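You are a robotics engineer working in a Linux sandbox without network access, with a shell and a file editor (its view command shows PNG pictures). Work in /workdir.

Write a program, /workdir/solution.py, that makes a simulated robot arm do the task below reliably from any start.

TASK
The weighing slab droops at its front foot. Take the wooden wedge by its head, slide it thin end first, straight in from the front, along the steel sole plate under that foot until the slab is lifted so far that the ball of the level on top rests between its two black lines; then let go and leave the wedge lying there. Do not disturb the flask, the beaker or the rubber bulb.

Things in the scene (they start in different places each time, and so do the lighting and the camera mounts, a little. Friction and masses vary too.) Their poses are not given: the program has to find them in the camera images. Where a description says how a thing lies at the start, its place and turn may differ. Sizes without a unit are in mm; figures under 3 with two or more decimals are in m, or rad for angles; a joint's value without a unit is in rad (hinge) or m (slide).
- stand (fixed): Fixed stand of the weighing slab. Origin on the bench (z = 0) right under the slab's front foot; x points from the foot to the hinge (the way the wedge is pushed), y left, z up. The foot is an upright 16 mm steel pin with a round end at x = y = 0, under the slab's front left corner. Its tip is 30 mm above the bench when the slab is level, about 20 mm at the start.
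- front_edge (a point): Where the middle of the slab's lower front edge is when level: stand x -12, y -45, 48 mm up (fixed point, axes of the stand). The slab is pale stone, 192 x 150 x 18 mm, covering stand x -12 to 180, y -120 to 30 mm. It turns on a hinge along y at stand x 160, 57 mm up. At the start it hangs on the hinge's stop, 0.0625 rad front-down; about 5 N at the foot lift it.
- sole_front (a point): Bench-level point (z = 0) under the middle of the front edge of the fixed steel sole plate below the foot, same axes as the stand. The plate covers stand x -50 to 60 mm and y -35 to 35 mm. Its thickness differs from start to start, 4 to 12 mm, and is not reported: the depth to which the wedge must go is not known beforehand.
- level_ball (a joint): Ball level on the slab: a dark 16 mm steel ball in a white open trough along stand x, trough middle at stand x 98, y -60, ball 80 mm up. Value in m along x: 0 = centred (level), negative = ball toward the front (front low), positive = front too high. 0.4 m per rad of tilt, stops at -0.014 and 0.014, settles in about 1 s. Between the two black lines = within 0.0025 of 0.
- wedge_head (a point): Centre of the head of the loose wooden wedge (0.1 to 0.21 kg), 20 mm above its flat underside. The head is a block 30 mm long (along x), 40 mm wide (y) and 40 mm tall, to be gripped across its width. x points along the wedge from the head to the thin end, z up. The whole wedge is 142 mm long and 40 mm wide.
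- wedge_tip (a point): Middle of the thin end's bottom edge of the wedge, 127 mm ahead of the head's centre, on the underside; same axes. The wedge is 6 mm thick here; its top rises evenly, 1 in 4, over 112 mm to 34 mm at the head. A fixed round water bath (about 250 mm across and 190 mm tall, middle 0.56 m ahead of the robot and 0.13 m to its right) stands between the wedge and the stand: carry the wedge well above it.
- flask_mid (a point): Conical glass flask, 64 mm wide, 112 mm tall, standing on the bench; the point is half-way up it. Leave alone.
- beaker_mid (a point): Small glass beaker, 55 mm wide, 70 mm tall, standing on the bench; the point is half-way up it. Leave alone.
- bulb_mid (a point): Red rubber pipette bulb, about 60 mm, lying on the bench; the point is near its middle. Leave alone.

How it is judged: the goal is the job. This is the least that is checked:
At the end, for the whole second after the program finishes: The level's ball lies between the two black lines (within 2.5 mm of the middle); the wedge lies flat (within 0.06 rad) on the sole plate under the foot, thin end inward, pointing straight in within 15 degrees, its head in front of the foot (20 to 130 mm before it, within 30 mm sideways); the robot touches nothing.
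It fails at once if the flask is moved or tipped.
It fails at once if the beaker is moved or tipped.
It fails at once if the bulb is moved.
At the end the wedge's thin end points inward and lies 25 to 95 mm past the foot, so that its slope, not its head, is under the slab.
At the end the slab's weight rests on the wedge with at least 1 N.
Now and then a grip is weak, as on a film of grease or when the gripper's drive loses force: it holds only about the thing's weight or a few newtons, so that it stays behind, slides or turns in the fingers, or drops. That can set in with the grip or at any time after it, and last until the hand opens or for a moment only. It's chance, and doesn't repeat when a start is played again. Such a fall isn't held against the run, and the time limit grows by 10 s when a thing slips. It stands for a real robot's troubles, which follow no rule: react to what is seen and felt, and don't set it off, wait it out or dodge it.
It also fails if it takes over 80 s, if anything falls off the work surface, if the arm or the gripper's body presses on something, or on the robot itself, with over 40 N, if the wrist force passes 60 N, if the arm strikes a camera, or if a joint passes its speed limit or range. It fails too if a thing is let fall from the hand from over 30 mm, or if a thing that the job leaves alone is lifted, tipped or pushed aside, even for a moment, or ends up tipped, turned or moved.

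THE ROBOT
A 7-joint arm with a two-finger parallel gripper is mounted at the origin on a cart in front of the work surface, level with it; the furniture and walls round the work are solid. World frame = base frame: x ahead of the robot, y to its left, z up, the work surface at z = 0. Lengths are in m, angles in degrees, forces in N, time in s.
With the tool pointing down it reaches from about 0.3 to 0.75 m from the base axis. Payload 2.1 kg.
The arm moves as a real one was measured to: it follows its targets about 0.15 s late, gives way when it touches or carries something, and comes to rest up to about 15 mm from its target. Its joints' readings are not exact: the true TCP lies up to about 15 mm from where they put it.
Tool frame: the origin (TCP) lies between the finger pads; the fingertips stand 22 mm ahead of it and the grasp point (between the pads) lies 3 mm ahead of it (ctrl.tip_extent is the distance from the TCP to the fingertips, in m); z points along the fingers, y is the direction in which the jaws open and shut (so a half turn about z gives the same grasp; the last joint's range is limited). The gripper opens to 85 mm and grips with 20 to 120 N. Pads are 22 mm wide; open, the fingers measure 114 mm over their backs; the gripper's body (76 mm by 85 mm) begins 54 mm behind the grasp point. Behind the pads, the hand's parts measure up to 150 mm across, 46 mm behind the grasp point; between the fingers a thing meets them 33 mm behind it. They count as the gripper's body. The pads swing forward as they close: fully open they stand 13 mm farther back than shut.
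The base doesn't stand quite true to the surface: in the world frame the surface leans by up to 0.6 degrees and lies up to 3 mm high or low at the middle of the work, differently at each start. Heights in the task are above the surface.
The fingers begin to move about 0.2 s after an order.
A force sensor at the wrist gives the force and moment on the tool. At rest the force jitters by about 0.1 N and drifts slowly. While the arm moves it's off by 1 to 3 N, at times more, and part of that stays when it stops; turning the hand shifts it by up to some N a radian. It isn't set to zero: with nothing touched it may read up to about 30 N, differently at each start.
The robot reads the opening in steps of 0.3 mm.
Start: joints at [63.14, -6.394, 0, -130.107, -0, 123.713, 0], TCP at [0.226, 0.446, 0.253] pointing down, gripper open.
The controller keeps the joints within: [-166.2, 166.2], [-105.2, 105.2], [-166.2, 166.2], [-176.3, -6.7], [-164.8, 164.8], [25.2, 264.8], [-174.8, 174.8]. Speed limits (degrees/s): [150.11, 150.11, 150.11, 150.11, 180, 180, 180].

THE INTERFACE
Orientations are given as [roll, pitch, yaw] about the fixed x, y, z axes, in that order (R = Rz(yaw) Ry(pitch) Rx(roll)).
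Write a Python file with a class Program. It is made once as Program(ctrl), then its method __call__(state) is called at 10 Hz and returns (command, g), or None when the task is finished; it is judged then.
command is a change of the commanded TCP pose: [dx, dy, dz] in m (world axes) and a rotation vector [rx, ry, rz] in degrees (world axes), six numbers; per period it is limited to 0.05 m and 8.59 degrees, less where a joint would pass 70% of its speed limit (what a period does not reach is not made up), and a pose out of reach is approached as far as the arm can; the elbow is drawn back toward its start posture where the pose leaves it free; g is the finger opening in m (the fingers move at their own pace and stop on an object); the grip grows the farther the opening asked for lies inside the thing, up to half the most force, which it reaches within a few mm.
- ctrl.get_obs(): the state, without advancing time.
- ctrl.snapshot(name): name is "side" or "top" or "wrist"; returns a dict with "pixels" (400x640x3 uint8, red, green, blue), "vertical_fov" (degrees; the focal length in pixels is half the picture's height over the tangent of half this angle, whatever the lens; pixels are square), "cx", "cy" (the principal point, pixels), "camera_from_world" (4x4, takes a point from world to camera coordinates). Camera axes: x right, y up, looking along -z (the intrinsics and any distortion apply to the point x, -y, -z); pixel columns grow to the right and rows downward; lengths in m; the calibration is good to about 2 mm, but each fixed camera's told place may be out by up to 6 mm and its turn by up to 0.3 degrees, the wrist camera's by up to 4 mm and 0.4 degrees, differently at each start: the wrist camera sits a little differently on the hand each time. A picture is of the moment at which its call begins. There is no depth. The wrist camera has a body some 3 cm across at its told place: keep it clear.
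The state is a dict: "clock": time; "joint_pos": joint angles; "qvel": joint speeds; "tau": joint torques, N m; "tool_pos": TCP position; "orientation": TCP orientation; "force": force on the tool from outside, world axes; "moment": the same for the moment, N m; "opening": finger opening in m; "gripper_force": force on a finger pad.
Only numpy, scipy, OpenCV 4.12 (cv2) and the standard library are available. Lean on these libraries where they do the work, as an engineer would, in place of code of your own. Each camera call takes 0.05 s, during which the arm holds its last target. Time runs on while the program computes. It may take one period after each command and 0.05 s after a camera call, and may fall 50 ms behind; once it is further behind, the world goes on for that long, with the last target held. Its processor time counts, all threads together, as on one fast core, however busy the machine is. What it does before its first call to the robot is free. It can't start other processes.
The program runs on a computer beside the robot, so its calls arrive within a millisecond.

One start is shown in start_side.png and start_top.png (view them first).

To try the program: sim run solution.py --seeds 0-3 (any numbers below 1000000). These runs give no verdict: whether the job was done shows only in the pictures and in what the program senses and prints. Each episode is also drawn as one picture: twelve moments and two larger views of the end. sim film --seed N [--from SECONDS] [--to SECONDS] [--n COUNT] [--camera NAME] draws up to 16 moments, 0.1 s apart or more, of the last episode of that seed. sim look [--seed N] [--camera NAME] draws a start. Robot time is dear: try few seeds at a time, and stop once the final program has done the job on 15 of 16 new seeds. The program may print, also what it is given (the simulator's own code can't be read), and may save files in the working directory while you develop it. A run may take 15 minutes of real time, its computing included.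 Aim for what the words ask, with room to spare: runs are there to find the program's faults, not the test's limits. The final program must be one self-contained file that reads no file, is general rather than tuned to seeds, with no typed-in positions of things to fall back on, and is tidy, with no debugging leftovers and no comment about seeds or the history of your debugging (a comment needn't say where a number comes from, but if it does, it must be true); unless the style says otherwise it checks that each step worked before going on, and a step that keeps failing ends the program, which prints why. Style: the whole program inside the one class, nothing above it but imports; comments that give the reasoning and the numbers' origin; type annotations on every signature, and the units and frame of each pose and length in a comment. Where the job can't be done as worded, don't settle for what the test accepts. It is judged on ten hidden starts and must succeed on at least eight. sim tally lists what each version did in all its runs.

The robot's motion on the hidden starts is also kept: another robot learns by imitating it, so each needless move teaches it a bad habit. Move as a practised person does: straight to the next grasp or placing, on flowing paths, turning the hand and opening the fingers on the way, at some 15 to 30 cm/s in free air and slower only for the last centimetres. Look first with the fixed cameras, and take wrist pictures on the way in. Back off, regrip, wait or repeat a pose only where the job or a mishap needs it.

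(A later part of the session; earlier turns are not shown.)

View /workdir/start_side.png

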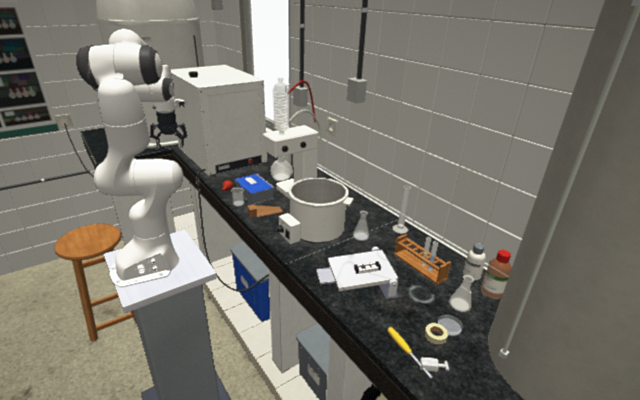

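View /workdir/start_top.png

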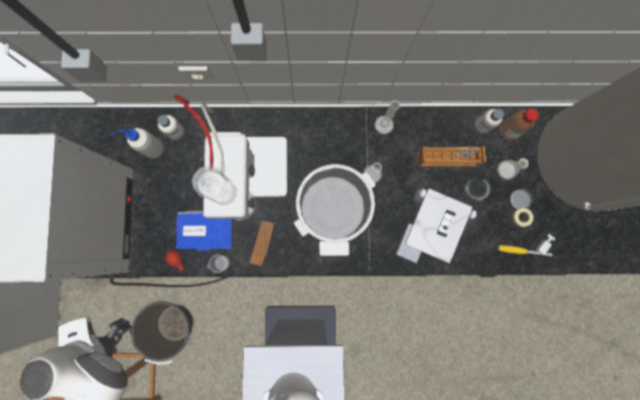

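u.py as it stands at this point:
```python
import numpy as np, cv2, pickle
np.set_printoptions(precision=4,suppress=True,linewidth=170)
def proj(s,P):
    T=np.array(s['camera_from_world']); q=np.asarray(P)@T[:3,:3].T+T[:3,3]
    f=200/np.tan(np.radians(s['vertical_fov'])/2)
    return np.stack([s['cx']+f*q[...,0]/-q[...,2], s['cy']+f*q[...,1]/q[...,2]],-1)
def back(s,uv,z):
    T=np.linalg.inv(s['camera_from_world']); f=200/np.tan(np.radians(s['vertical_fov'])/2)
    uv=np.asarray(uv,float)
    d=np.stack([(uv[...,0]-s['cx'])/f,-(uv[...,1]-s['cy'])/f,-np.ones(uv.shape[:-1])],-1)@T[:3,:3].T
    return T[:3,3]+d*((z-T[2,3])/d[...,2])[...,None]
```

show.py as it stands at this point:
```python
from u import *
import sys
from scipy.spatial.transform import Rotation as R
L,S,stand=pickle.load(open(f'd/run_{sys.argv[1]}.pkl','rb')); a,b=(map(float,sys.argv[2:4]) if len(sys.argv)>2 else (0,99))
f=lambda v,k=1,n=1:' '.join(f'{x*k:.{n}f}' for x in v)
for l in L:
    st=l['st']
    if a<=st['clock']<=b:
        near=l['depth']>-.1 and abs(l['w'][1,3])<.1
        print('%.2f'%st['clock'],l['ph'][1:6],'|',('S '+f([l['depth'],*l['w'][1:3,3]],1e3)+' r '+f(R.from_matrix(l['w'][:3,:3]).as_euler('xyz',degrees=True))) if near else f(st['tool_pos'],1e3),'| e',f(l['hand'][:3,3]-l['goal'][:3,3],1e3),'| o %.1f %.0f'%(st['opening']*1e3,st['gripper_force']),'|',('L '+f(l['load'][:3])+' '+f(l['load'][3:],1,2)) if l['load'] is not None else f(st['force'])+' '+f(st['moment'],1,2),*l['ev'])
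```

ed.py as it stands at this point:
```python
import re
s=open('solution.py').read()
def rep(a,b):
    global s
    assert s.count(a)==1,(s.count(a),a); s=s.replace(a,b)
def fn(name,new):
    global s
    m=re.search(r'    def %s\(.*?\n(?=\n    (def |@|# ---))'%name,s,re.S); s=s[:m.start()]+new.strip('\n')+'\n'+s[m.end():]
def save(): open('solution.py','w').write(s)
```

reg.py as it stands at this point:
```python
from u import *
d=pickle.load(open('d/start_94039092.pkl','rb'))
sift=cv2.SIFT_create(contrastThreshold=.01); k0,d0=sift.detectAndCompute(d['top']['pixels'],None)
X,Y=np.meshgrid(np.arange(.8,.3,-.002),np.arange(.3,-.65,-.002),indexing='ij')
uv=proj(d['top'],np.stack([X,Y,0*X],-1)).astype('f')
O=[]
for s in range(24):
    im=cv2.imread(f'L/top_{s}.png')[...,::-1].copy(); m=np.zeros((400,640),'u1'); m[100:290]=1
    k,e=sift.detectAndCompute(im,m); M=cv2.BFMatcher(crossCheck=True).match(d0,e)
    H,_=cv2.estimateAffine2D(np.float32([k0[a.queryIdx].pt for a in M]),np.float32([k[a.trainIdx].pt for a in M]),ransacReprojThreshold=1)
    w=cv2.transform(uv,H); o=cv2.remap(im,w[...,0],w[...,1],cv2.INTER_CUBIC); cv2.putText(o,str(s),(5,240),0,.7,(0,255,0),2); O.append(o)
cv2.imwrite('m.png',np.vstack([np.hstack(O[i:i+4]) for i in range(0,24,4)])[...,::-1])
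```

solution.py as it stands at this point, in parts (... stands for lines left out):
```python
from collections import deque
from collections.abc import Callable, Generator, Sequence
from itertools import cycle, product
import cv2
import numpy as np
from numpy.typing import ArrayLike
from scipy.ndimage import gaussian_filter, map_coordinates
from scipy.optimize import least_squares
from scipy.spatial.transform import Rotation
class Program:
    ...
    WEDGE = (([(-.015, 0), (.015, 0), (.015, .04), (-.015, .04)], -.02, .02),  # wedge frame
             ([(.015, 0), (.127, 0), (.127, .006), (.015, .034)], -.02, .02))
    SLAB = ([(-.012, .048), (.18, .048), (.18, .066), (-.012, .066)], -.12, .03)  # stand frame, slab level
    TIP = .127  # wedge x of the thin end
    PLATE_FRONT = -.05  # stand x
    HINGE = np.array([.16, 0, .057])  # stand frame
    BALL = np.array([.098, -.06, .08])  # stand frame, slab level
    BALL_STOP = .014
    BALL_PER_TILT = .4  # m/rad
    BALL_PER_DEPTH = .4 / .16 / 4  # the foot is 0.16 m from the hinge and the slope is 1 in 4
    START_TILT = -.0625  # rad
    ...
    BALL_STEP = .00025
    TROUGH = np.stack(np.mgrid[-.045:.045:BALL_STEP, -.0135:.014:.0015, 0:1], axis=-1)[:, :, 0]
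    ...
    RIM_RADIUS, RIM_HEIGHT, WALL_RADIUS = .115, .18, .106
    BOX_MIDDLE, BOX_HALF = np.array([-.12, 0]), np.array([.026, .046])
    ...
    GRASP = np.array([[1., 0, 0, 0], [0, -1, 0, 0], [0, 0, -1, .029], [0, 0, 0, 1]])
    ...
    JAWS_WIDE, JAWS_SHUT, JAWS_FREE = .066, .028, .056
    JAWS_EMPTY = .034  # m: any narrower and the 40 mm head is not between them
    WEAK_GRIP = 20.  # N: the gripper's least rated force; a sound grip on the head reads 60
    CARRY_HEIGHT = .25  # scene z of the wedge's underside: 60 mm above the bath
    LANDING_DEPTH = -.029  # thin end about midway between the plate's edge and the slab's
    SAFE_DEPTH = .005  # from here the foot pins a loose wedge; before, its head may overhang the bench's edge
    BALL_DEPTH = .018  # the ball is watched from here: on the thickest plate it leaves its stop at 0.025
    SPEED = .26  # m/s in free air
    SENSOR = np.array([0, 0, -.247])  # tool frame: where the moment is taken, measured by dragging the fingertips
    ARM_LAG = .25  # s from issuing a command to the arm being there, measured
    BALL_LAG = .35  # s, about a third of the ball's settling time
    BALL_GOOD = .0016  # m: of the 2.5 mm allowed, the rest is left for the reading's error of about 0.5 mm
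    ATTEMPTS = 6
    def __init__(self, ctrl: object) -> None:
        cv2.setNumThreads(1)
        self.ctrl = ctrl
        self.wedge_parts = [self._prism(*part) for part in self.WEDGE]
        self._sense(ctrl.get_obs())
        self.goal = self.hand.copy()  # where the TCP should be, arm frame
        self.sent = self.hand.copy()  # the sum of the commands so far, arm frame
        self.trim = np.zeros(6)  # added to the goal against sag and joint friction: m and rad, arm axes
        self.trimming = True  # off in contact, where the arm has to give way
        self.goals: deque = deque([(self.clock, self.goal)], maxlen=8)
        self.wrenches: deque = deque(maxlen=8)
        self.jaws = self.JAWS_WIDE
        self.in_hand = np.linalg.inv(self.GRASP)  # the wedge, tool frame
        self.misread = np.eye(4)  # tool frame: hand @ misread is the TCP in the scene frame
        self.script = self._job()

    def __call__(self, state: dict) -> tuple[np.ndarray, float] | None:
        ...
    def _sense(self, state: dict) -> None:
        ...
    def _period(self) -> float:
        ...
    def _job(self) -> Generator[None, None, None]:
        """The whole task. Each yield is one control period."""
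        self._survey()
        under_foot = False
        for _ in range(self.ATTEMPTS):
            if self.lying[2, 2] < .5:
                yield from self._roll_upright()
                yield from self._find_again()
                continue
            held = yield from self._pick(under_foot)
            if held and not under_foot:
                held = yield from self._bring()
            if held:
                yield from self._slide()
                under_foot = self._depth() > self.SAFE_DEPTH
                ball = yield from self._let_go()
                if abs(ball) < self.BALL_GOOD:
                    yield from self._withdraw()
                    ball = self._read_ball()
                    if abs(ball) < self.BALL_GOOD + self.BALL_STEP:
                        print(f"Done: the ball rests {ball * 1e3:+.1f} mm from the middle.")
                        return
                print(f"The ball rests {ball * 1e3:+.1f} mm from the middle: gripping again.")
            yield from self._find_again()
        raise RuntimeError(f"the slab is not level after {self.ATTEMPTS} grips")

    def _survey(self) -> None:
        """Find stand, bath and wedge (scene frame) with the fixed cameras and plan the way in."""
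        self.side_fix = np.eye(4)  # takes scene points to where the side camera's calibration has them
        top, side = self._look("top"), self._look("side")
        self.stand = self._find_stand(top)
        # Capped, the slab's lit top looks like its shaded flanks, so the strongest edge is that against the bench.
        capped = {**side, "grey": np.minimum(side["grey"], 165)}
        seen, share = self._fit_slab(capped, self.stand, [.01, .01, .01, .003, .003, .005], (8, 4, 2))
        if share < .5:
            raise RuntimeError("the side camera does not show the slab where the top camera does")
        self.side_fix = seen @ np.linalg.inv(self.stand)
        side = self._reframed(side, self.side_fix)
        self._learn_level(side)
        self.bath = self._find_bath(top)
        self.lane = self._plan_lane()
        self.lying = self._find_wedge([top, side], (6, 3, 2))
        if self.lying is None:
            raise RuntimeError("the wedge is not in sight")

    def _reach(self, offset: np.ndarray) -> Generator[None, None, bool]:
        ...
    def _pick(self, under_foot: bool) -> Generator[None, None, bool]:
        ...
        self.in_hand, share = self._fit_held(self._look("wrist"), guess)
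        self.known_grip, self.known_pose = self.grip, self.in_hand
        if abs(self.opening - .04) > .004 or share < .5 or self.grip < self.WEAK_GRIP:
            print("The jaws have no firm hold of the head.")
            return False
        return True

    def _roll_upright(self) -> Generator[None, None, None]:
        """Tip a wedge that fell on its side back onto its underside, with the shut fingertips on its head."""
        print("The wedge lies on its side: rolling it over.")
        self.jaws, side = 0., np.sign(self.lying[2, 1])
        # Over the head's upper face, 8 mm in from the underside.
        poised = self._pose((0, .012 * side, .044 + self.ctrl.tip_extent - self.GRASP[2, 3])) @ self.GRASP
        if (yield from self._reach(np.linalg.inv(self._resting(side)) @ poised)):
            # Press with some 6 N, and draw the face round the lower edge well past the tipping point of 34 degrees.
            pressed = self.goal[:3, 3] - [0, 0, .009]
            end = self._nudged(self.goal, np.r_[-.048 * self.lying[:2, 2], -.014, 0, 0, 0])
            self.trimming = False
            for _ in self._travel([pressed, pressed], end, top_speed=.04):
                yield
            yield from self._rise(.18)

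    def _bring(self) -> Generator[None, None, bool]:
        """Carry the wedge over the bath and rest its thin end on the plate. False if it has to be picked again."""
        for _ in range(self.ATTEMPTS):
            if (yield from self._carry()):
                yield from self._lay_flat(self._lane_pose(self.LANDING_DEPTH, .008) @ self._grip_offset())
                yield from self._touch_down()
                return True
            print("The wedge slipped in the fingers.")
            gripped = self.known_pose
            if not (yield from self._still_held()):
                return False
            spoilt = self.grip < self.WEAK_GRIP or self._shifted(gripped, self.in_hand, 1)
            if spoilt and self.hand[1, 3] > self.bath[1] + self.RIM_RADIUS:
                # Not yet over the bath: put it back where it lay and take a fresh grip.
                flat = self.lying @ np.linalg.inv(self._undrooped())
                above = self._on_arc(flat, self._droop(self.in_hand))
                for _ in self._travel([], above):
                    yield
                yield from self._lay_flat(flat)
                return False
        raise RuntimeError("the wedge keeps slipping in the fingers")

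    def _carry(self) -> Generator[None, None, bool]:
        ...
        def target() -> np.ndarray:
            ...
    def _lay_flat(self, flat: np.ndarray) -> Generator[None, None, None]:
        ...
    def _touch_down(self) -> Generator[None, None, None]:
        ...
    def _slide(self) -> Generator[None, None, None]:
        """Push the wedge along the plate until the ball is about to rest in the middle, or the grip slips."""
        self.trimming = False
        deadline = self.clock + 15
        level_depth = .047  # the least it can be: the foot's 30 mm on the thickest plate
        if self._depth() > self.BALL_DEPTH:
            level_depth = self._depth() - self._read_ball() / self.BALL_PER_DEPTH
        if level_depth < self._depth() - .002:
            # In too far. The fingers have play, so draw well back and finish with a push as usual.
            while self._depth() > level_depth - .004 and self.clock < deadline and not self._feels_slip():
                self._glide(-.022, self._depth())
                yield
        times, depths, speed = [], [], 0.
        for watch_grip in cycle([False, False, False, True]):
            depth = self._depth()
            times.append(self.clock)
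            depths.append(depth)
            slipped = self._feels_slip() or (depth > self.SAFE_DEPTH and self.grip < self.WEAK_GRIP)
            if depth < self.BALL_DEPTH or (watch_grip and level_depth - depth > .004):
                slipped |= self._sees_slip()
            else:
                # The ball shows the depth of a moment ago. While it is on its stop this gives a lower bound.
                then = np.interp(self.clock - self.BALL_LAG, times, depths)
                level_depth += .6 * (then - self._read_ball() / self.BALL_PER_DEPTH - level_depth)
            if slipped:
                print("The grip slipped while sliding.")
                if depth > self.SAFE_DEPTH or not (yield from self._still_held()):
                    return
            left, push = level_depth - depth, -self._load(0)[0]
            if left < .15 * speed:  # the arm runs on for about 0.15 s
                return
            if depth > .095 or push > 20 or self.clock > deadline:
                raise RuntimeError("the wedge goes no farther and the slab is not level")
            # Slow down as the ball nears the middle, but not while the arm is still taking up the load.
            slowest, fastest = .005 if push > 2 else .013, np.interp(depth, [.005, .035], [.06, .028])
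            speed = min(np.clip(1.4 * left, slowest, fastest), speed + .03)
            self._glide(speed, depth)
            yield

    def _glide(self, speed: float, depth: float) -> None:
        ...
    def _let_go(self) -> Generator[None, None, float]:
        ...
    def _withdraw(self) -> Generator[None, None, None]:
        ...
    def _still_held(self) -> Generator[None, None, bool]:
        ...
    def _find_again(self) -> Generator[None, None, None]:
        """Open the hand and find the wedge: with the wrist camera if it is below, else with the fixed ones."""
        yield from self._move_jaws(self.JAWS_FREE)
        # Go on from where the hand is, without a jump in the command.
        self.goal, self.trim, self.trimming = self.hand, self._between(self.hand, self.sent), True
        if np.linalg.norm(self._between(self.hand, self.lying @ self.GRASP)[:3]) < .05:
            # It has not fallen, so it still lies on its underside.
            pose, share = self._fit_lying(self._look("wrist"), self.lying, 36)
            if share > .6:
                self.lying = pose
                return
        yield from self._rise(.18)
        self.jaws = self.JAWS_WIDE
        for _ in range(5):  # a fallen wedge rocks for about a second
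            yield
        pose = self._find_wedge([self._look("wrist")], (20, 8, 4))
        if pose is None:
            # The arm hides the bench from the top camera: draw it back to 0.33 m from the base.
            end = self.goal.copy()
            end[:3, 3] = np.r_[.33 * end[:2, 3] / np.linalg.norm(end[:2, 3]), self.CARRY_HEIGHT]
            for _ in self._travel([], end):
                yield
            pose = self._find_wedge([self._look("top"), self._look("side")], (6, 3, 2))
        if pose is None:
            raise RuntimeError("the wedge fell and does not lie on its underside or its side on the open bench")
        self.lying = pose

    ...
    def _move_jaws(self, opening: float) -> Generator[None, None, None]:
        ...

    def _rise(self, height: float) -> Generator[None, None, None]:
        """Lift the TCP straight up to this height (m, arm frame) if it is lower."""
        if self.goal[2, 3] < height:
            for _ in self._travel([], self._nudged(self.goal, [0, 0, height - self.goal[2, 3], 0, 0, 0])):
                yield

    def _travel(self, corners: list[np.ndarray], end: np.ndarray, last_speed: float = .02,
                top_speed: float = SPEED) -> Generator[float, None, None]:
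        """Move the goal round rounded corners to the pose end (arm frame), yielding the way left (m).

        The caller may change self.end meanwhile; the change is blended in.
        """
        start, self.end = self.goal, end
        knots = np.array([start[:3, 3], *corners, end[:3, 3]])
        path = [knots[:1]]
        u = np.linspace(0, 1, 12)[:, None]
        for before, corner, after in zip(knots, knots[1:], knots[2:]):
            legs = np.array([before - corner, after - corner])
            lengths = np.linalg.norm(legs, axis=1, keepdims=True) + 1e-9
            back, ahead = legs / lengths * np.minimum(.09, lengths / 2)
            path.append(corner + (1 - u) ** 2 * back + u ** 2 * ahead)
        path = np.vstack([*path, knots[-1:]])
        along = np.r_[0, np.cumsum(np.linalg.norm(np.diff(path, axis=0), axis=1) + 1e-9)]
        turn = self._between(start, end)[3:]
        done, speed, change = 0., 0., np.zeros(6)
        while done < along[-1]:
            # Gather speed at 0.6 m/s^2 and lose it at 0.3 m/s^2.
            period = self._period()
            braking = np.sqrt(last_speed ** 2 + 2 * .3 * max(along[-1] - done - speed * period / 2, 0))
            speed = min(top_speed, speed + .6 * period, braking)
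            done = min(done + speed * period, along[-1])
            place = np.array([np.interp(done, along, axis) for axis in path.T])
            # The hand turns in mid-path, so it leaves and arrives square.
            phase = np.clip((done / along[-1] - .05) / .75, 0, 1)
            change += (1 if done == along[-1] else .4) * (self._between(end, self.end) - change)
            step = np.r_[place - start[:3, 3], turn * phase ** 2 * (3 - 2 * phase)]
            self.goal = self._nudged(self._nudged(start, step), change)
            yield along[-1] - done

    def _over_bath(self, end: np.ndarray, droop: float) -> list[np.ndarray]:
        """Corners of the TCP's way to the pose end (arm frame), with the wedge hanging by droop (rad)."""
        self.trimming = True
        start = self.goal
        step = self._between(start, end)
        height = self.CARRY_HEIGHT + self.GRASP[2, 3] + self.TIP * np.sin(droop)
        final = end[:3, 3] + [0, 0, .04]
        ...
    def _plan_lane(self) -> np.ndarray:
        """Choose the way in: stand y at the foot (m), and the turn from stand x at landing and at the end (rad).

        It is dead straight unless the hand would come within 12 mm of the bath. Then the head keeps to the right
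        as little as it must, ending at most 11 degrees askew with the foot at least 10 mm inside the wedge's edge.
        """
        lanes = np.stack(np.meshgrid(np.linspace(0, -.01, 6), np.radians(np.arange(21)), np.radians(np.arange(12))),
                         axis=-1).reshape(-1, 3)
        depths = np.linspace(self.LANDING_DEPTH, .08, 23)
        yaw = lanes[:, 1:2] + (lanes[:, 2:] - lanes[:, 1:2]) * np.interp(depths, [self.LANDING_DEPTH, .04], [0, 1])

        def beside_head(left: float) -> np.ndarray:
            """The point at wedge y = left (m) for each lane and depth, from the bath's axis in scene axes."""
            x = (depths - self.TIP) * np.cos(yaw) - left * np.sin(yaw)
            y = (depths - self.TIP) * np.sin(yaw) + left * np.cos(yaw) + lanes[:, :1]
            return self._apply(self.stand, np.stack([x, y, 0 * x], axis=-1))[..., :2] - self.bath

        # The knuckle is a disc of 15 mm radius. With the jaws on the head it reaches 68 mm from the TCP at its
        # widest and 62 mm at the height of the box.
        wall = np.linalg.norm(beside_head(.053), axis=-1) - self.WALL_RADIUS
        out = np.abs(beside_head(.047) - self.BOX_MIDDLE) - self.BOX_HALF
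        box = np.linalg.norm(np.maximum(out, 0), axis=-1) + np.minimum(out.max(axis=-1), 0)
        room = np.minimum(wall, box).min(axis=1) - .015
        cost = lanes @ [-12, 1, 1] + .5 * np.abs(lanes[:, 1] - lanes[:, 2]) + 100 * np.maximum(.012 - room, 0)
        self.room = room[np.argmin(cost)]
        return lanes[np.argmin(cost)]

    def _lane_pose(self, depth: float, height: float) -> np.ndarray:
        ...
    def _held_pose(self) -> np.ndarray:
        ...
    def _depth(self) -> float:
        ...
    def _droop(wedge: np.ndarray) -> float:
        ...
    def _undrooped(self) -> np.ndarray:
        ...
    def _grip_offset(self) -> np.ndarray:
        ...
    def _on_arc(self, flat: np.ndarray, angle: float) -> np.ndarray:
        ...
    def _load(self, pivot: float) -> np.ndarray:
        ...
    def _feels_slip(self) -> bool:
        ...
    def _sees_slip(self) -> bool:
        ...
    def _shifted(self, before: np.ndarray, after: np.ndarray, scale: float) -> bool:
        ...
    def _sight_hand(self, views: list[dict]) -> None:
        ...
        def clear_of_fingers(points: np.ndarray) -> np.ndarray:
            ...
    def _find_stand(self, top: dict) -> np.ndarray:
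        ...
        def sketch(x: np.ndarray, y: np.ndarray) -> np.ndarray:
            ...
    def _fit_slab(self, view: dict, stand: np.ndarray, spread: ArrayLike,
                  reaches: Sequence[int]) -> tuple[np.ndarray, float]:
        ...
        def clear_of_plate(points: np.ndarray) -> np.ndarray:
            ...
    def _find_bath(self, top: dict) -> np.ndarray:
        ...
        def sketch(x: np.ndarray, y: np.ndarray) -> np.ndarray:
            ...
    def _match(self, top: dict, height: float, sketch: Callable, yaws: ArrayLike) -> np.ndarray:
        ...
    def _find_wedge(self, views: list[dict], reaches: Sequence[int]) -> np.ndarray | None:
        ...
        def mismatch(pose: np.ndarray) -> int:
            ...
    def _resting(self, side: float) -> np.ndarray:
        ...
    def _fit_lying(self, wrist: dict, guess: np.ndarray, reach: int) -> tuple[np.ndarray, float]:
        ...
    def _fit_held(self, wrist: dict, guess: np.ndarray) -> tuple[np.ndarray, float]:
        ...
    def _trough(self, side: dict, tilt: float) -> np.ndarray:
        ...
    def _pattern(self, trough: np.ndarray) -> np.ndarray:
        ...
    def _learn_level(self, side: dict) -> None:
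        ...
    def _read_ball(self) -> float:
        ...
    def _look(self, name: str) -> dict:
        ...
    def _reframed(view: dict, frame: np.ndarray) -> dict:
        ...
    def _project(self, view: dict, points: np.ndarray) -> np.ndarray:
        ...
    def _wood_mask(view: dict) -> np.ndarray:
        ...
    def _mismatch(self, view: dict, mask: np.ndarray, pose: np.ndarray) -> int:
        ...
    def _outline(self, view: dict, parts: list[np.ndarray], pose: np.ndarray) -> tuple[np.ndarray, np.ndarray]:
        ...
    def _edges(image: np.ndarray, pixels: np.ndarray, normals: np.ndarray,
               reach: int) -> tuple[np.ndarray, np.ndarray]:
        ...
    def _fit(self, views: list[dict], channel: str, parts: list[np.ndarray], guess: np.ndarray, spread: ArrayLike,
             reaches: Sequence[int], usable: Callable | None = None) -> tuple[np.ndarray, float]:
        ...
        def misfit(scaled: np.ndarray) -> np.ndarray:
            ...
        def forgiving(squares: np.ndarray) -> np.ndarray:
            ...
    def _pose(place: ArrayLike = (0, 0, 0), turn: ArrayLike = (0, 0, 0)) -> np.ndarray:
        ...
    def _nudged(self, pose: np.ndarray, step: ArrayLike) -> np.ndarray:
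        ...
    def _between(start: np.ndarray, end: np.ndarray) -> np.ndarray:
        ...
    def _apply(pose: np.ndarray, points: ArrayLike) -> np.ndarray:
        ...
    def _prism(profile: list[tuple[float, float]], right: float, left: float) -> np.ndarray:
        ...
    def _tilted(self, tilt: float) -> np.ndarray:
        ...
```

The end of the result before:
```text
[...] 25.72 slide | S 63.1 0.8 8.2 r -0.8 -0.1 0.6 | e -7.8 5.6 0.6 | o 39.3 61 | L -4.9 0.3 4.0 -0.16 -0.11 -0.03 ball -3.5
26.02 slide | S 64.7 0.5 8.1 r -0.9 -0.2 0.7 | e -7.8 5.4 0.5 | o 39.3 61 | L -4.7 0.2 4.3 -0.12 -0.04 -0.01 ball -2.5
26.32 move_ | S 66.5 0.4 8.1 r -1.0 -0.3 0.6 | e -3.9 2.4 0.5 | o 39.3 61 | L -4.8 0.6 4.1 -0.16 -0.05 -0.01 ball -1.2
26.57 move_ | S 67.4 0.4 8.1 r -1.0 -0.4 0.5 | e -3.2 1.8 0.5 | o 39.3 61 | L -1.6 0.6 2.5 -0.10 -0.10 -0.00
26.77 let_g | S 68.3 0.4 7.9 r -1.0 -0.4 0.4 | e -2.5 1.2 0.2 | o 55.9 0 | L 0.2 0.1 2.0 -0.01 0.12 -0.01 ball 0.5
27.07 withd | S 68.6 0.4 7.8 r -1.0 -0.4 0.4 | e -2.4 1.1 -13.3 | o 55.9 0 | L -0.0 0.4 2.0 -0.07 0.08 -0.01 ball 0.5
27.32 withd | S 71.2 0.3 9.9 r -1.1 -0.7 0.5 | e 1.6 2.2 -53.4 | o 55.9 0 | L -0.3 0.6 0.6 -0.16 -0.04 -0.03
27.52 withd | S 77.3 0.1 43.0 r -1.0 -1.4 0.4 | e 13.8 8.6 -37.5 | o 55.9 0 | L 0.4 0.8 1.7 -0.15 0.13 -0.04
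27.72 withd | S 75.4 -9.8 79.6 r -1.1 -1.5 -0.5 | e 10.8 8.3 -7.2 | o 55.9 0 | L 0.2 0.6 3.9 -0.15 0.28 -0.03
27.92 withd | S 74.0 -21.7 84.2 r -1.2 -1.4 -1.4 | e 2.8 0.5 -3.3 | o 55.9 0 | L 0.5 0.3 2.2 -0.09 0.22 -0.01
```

```bash
cd /workdir; python - <<'E'
from u import *
L,S,_=pickle.load(open('d/run_379578.pkl','rb'))
W=[(t,cv2.imdecode(v['pixels'],1)) for t,n,v,h,w in S if n=='wrist']
I=[min(W,key=lambda a:abs(a[0]-t))[1] for t in (2.4,7.1,7.9,10.4,11,12.1)]
cv2.imwrite('m.png',np.vstack([np.hstack(I[:3]),np.hstack(I[3:])])[...,::-1])
E
python show.py 379578 7.9 8.5 | cut -c1-120
```

View /workdir/m.png

```text
7.91 reach | 404.3 115.0 136.7 | e -16.5 -1.5 72.4 | o 66.1 0 | -3.0 3.2 -1.5 -0.04 -0.06 0.07 fit1 [419.7 116.7   4. ] 
8.06 reach | 406.9 111.0 98.8 | e -13.5 -5.6 51.0 | o 66.1 0 | -2.0 3.6 -2.2 -0.02 -0.01 0.07
8.16 rise | 413.7 111.5 85.0 | e -6.4 -5.2 38.9 | o 66.1 3 | -0.5 1.0 8.8 0.03 -0.20 0.11
8.26 rise | 416.1 110.9 74.3 | e -4.0 -5.7 16.2 | o 66.1 0 | -3.5 2.2 -0.5 -0.03 -0.05 0.07
8.36 rise | 412.2 111.3 54.9 | e -7.9 -5.3 -21.2 | o 66.1 0 | -4.1 2.0 -2.5 0.03 0.01 0.07
8.46 rise | 411.6 112.4 45.3 | e -8.5 -4.3 -54.7 | o 66.1 0 | -4.0 2.4 -4.1 0.02 0.08 0.06
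```

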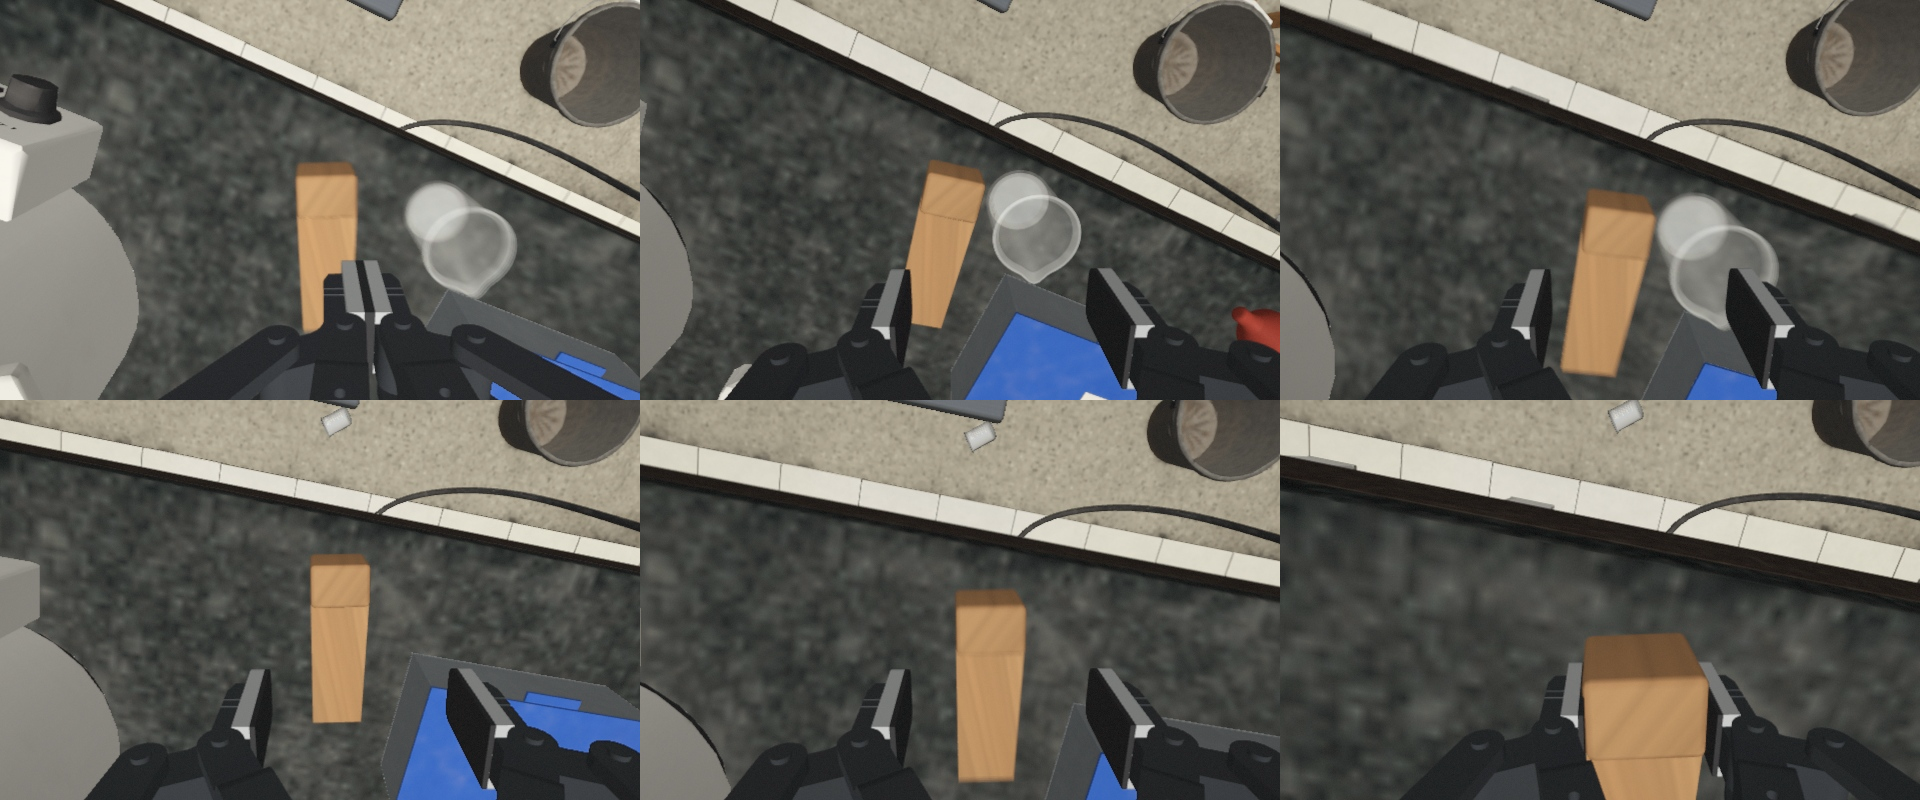

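```bash
cd /workdir; for s in $(seq 36 95); do f=$(sim look --seed $s --camera top | awk '{print $2}'); mv $f L/top_$s.png; done
sed -e 's/np.arange(.8,.3,-.002),np.arange(.3,-.65,-.002)/np.arange(.62,.35,-.002),np.arange(.42,-.06,-.002)/; s/range(24)/range(96)/; s/(5,240),0,.7/(5,15),0,.5/; s/O\[i:i+4\]) for i in range(0,24,4)/O[i:i+8]) for i in range(0,96,8)/' reg.py > reg2.py; python reg2.py
```

View /workdir/m.png

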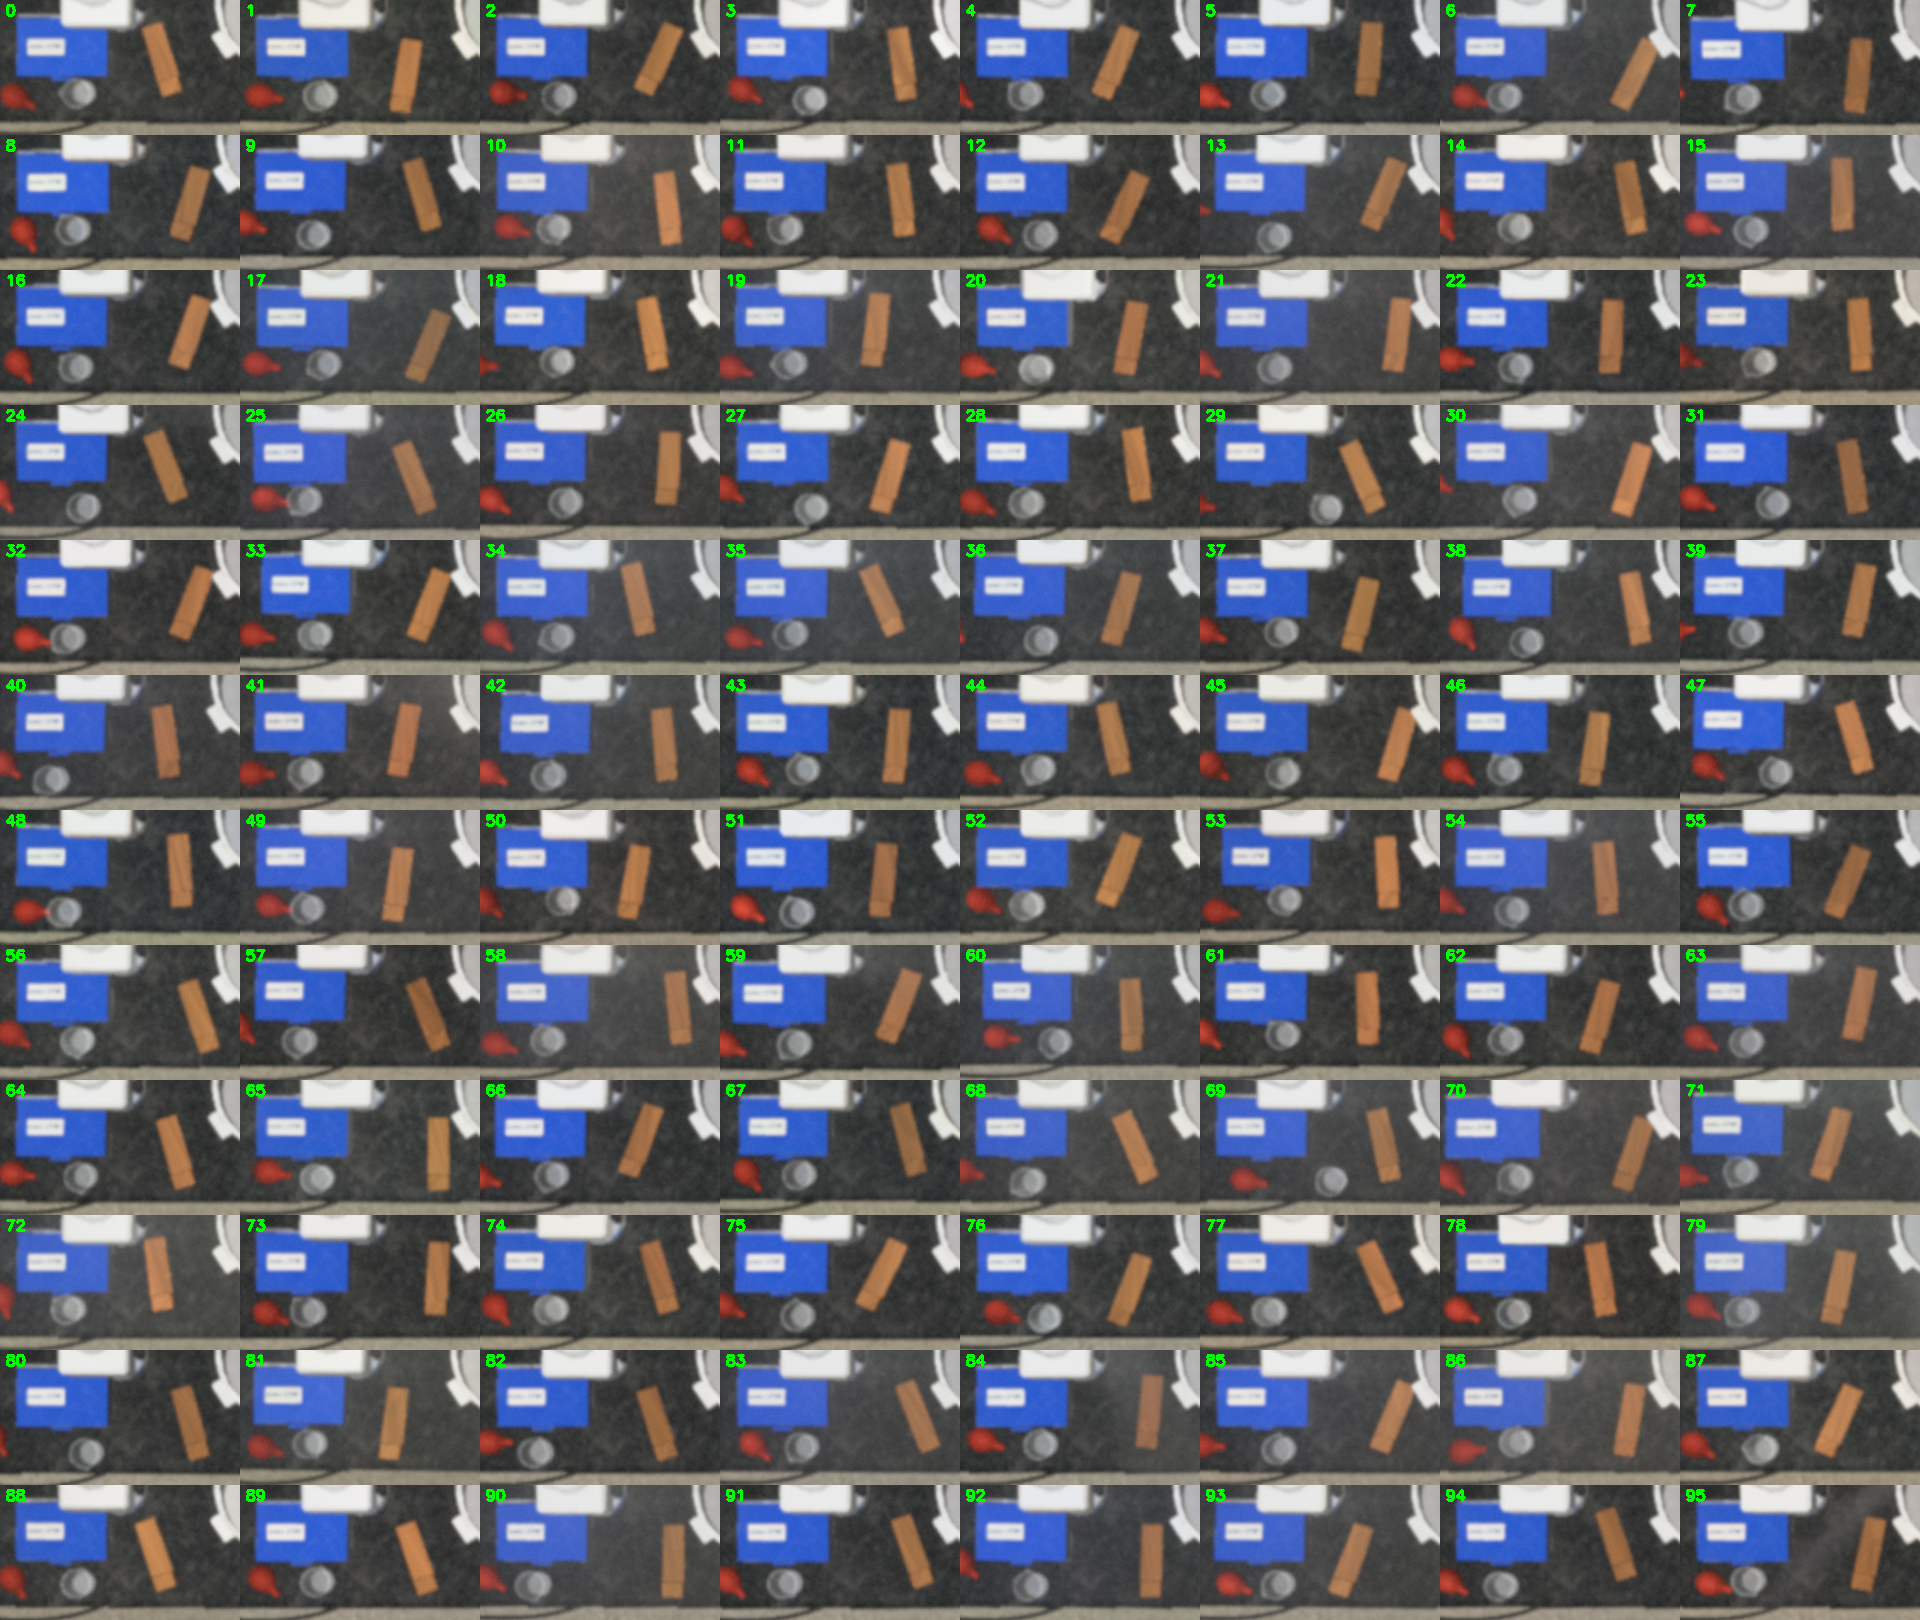

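```bash
cd /workdir; python - <<'E'
import ed
from ed import *
a=ed.s.index("    def _roll_upright"); b=ed.s.index("    def _bring"); ed.s=ed.s[:a]+ed.s[b:]
rep('''                yield from self._roll_upright()
                yield from self._find_again()
                continue
''','''                raise RuntimeError("the wedge lies on its side, where its head cannot be gripped across the width")
''')
rep('''end: np.ndarray, last_speed: float = .02,
                top_speed: float = SPEED) ->''','''end: np.ndarray,
                last_speed: float = .02) ->''')
rep('min(top_speed, speed','min(self.SPEED, speed')
rep("        self.room = room[np.argmin(cost)]\n","")
rep('''        pose = self._find_wedge([self._look("wrist")], (20, 8, 4))
''','''        above = self._look("wrist")
        pose = self._find_wedge([above], (20, 8, 4))
''')
rep('''            pose = self._find_wedge([self._look("top"), self._look("side")], (6, 3, 2))
        if pose is None:
            raise RuntimeError("the wedge fell and does not lie on its underside or its side on the open bench")
''','''            above = self._look("top")
            pose = self._find_wedge([above, self._look("side")], (6, 3, 2))
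        if pose is None:
            raise RuntimeError("the wedge fell and is not to be seen lying on the bench")
        # The fingers need bare bench, which is dark, on both sides of the head. Glassware and fittings are bright.
        beside = np.mgrid[-.012:.012:5j, .034:.06:5j, 0:1].reshape(3, -1).T
        for side in (1, -1):
            uv = self._project(above, self._apply(pose, beside * [1, side, 1]))
            if pose[2, 2] > .5 and np.mean(map_coordinates(above["grey"], uv.T[::-1], order=1) > 130) > .5:
                raise RuntimeError("the wedge fell too close to something else to be gripped safely")
''')
rep("if left < .15 * speed:  # the arm runs on for about 0.15 s","if left < .0014:  # the arm runs on by about this much while it stops and lets go")
rep('''        self.script = self._job()
''','''        self.known_grip, self.known_pose = 0., self.in_hand  # N and tool frame: what a slip is measured from
        self.unloaded = self.wrench  # the reading with the wedge hanging free: N and N m, world axes
        # What the survey finds.
        self.side_fix = np.eye(4)  # takes scene points to where the side camera's calibration has them
        self.stand: np.ndarray  # pose, scene frame
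        self.bath: np.ndarray  # scene x and y of its axis, m
        self.lying: np.ndarray  # the loose wedge: scene frame at first, arm frame once the wrist camera saw it
        self.lane: np.ndarray  # see _plan_lane
        self.ball_patterns: np.ndarray  # see _learn_level
        self.script = self._job()
''')
rep('''"""
        self.side_fix = np.eye(4)  # takes scene points to where the side camera's calibration has them
''','''"""
''')
rep('''        self.sent = self.hand.copy()''','''        self.end = self.goal  # where the present move ends, arm frame
        self.sent = self.hand.copy()''')
save()
E
cat > droop.sh <<'E'
cat solution.py harness.txt > devdroop.py; cat >> devdroop.py <<F
    TRUTH=False; first=True; pend=False
    def _feels_slip(s):
        x,y,z=s.hand[:3,3]
        if s.first and ($2): s.first=False; s.pend=True; return True
        return super()._feels_slip()
    def _still_held(s):
        if s.pend:
            s.pend=False; s.jaws=.0402
            for i in range(6): yield
            for i in range(70):
                if s.grip<$3: break
                s.jaws+=max(s.grip*1.1e-6,4e-6); yield
            print('loose',s.clock,s.grip)
            for i in range(4): yield
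            if $4: s.jaws=s.JAWS_SHUT
            yield; yield
        r=yield from super()._still_held(); print('held',r,'droop',57.3*s._droop(s.in_hand),(s.in_hand@s.GRASP)[:3,3],s.grip); return r
F
sim run devdroop.py --seeds $1 | tee o.txt
E
bash droop.sh 16 "y<-.2 and z<.27" 6 1
```

```text
seed 16: ran (19.59 s, 0.94 s of it while the program computed)
  peaks (forces smoothed over 0.04 s; joint_speed as a share of its limit): {'wrist_N': 9.04, 'joint_speed': 0.34}
  printed:
    The wedge slipped in the fingers.
    loose 10.3167 5.844216272234917
    held True droop -0.38621189921569754 [-0.00257386  0.00073503  0.00104116] 61.716166734695435
    release t=16.4 depth 50 head [-77.   0.   8.] [-0.4 -0.4  0.1] droop -0.4 lane [0. 0. 0.]
    Done: the ball rests +0.5 mm from the middle.
    end t=18.1
    log 373628
seed 16 drawn, picture: /workdir/pics/film_27_16.png
1 run
```

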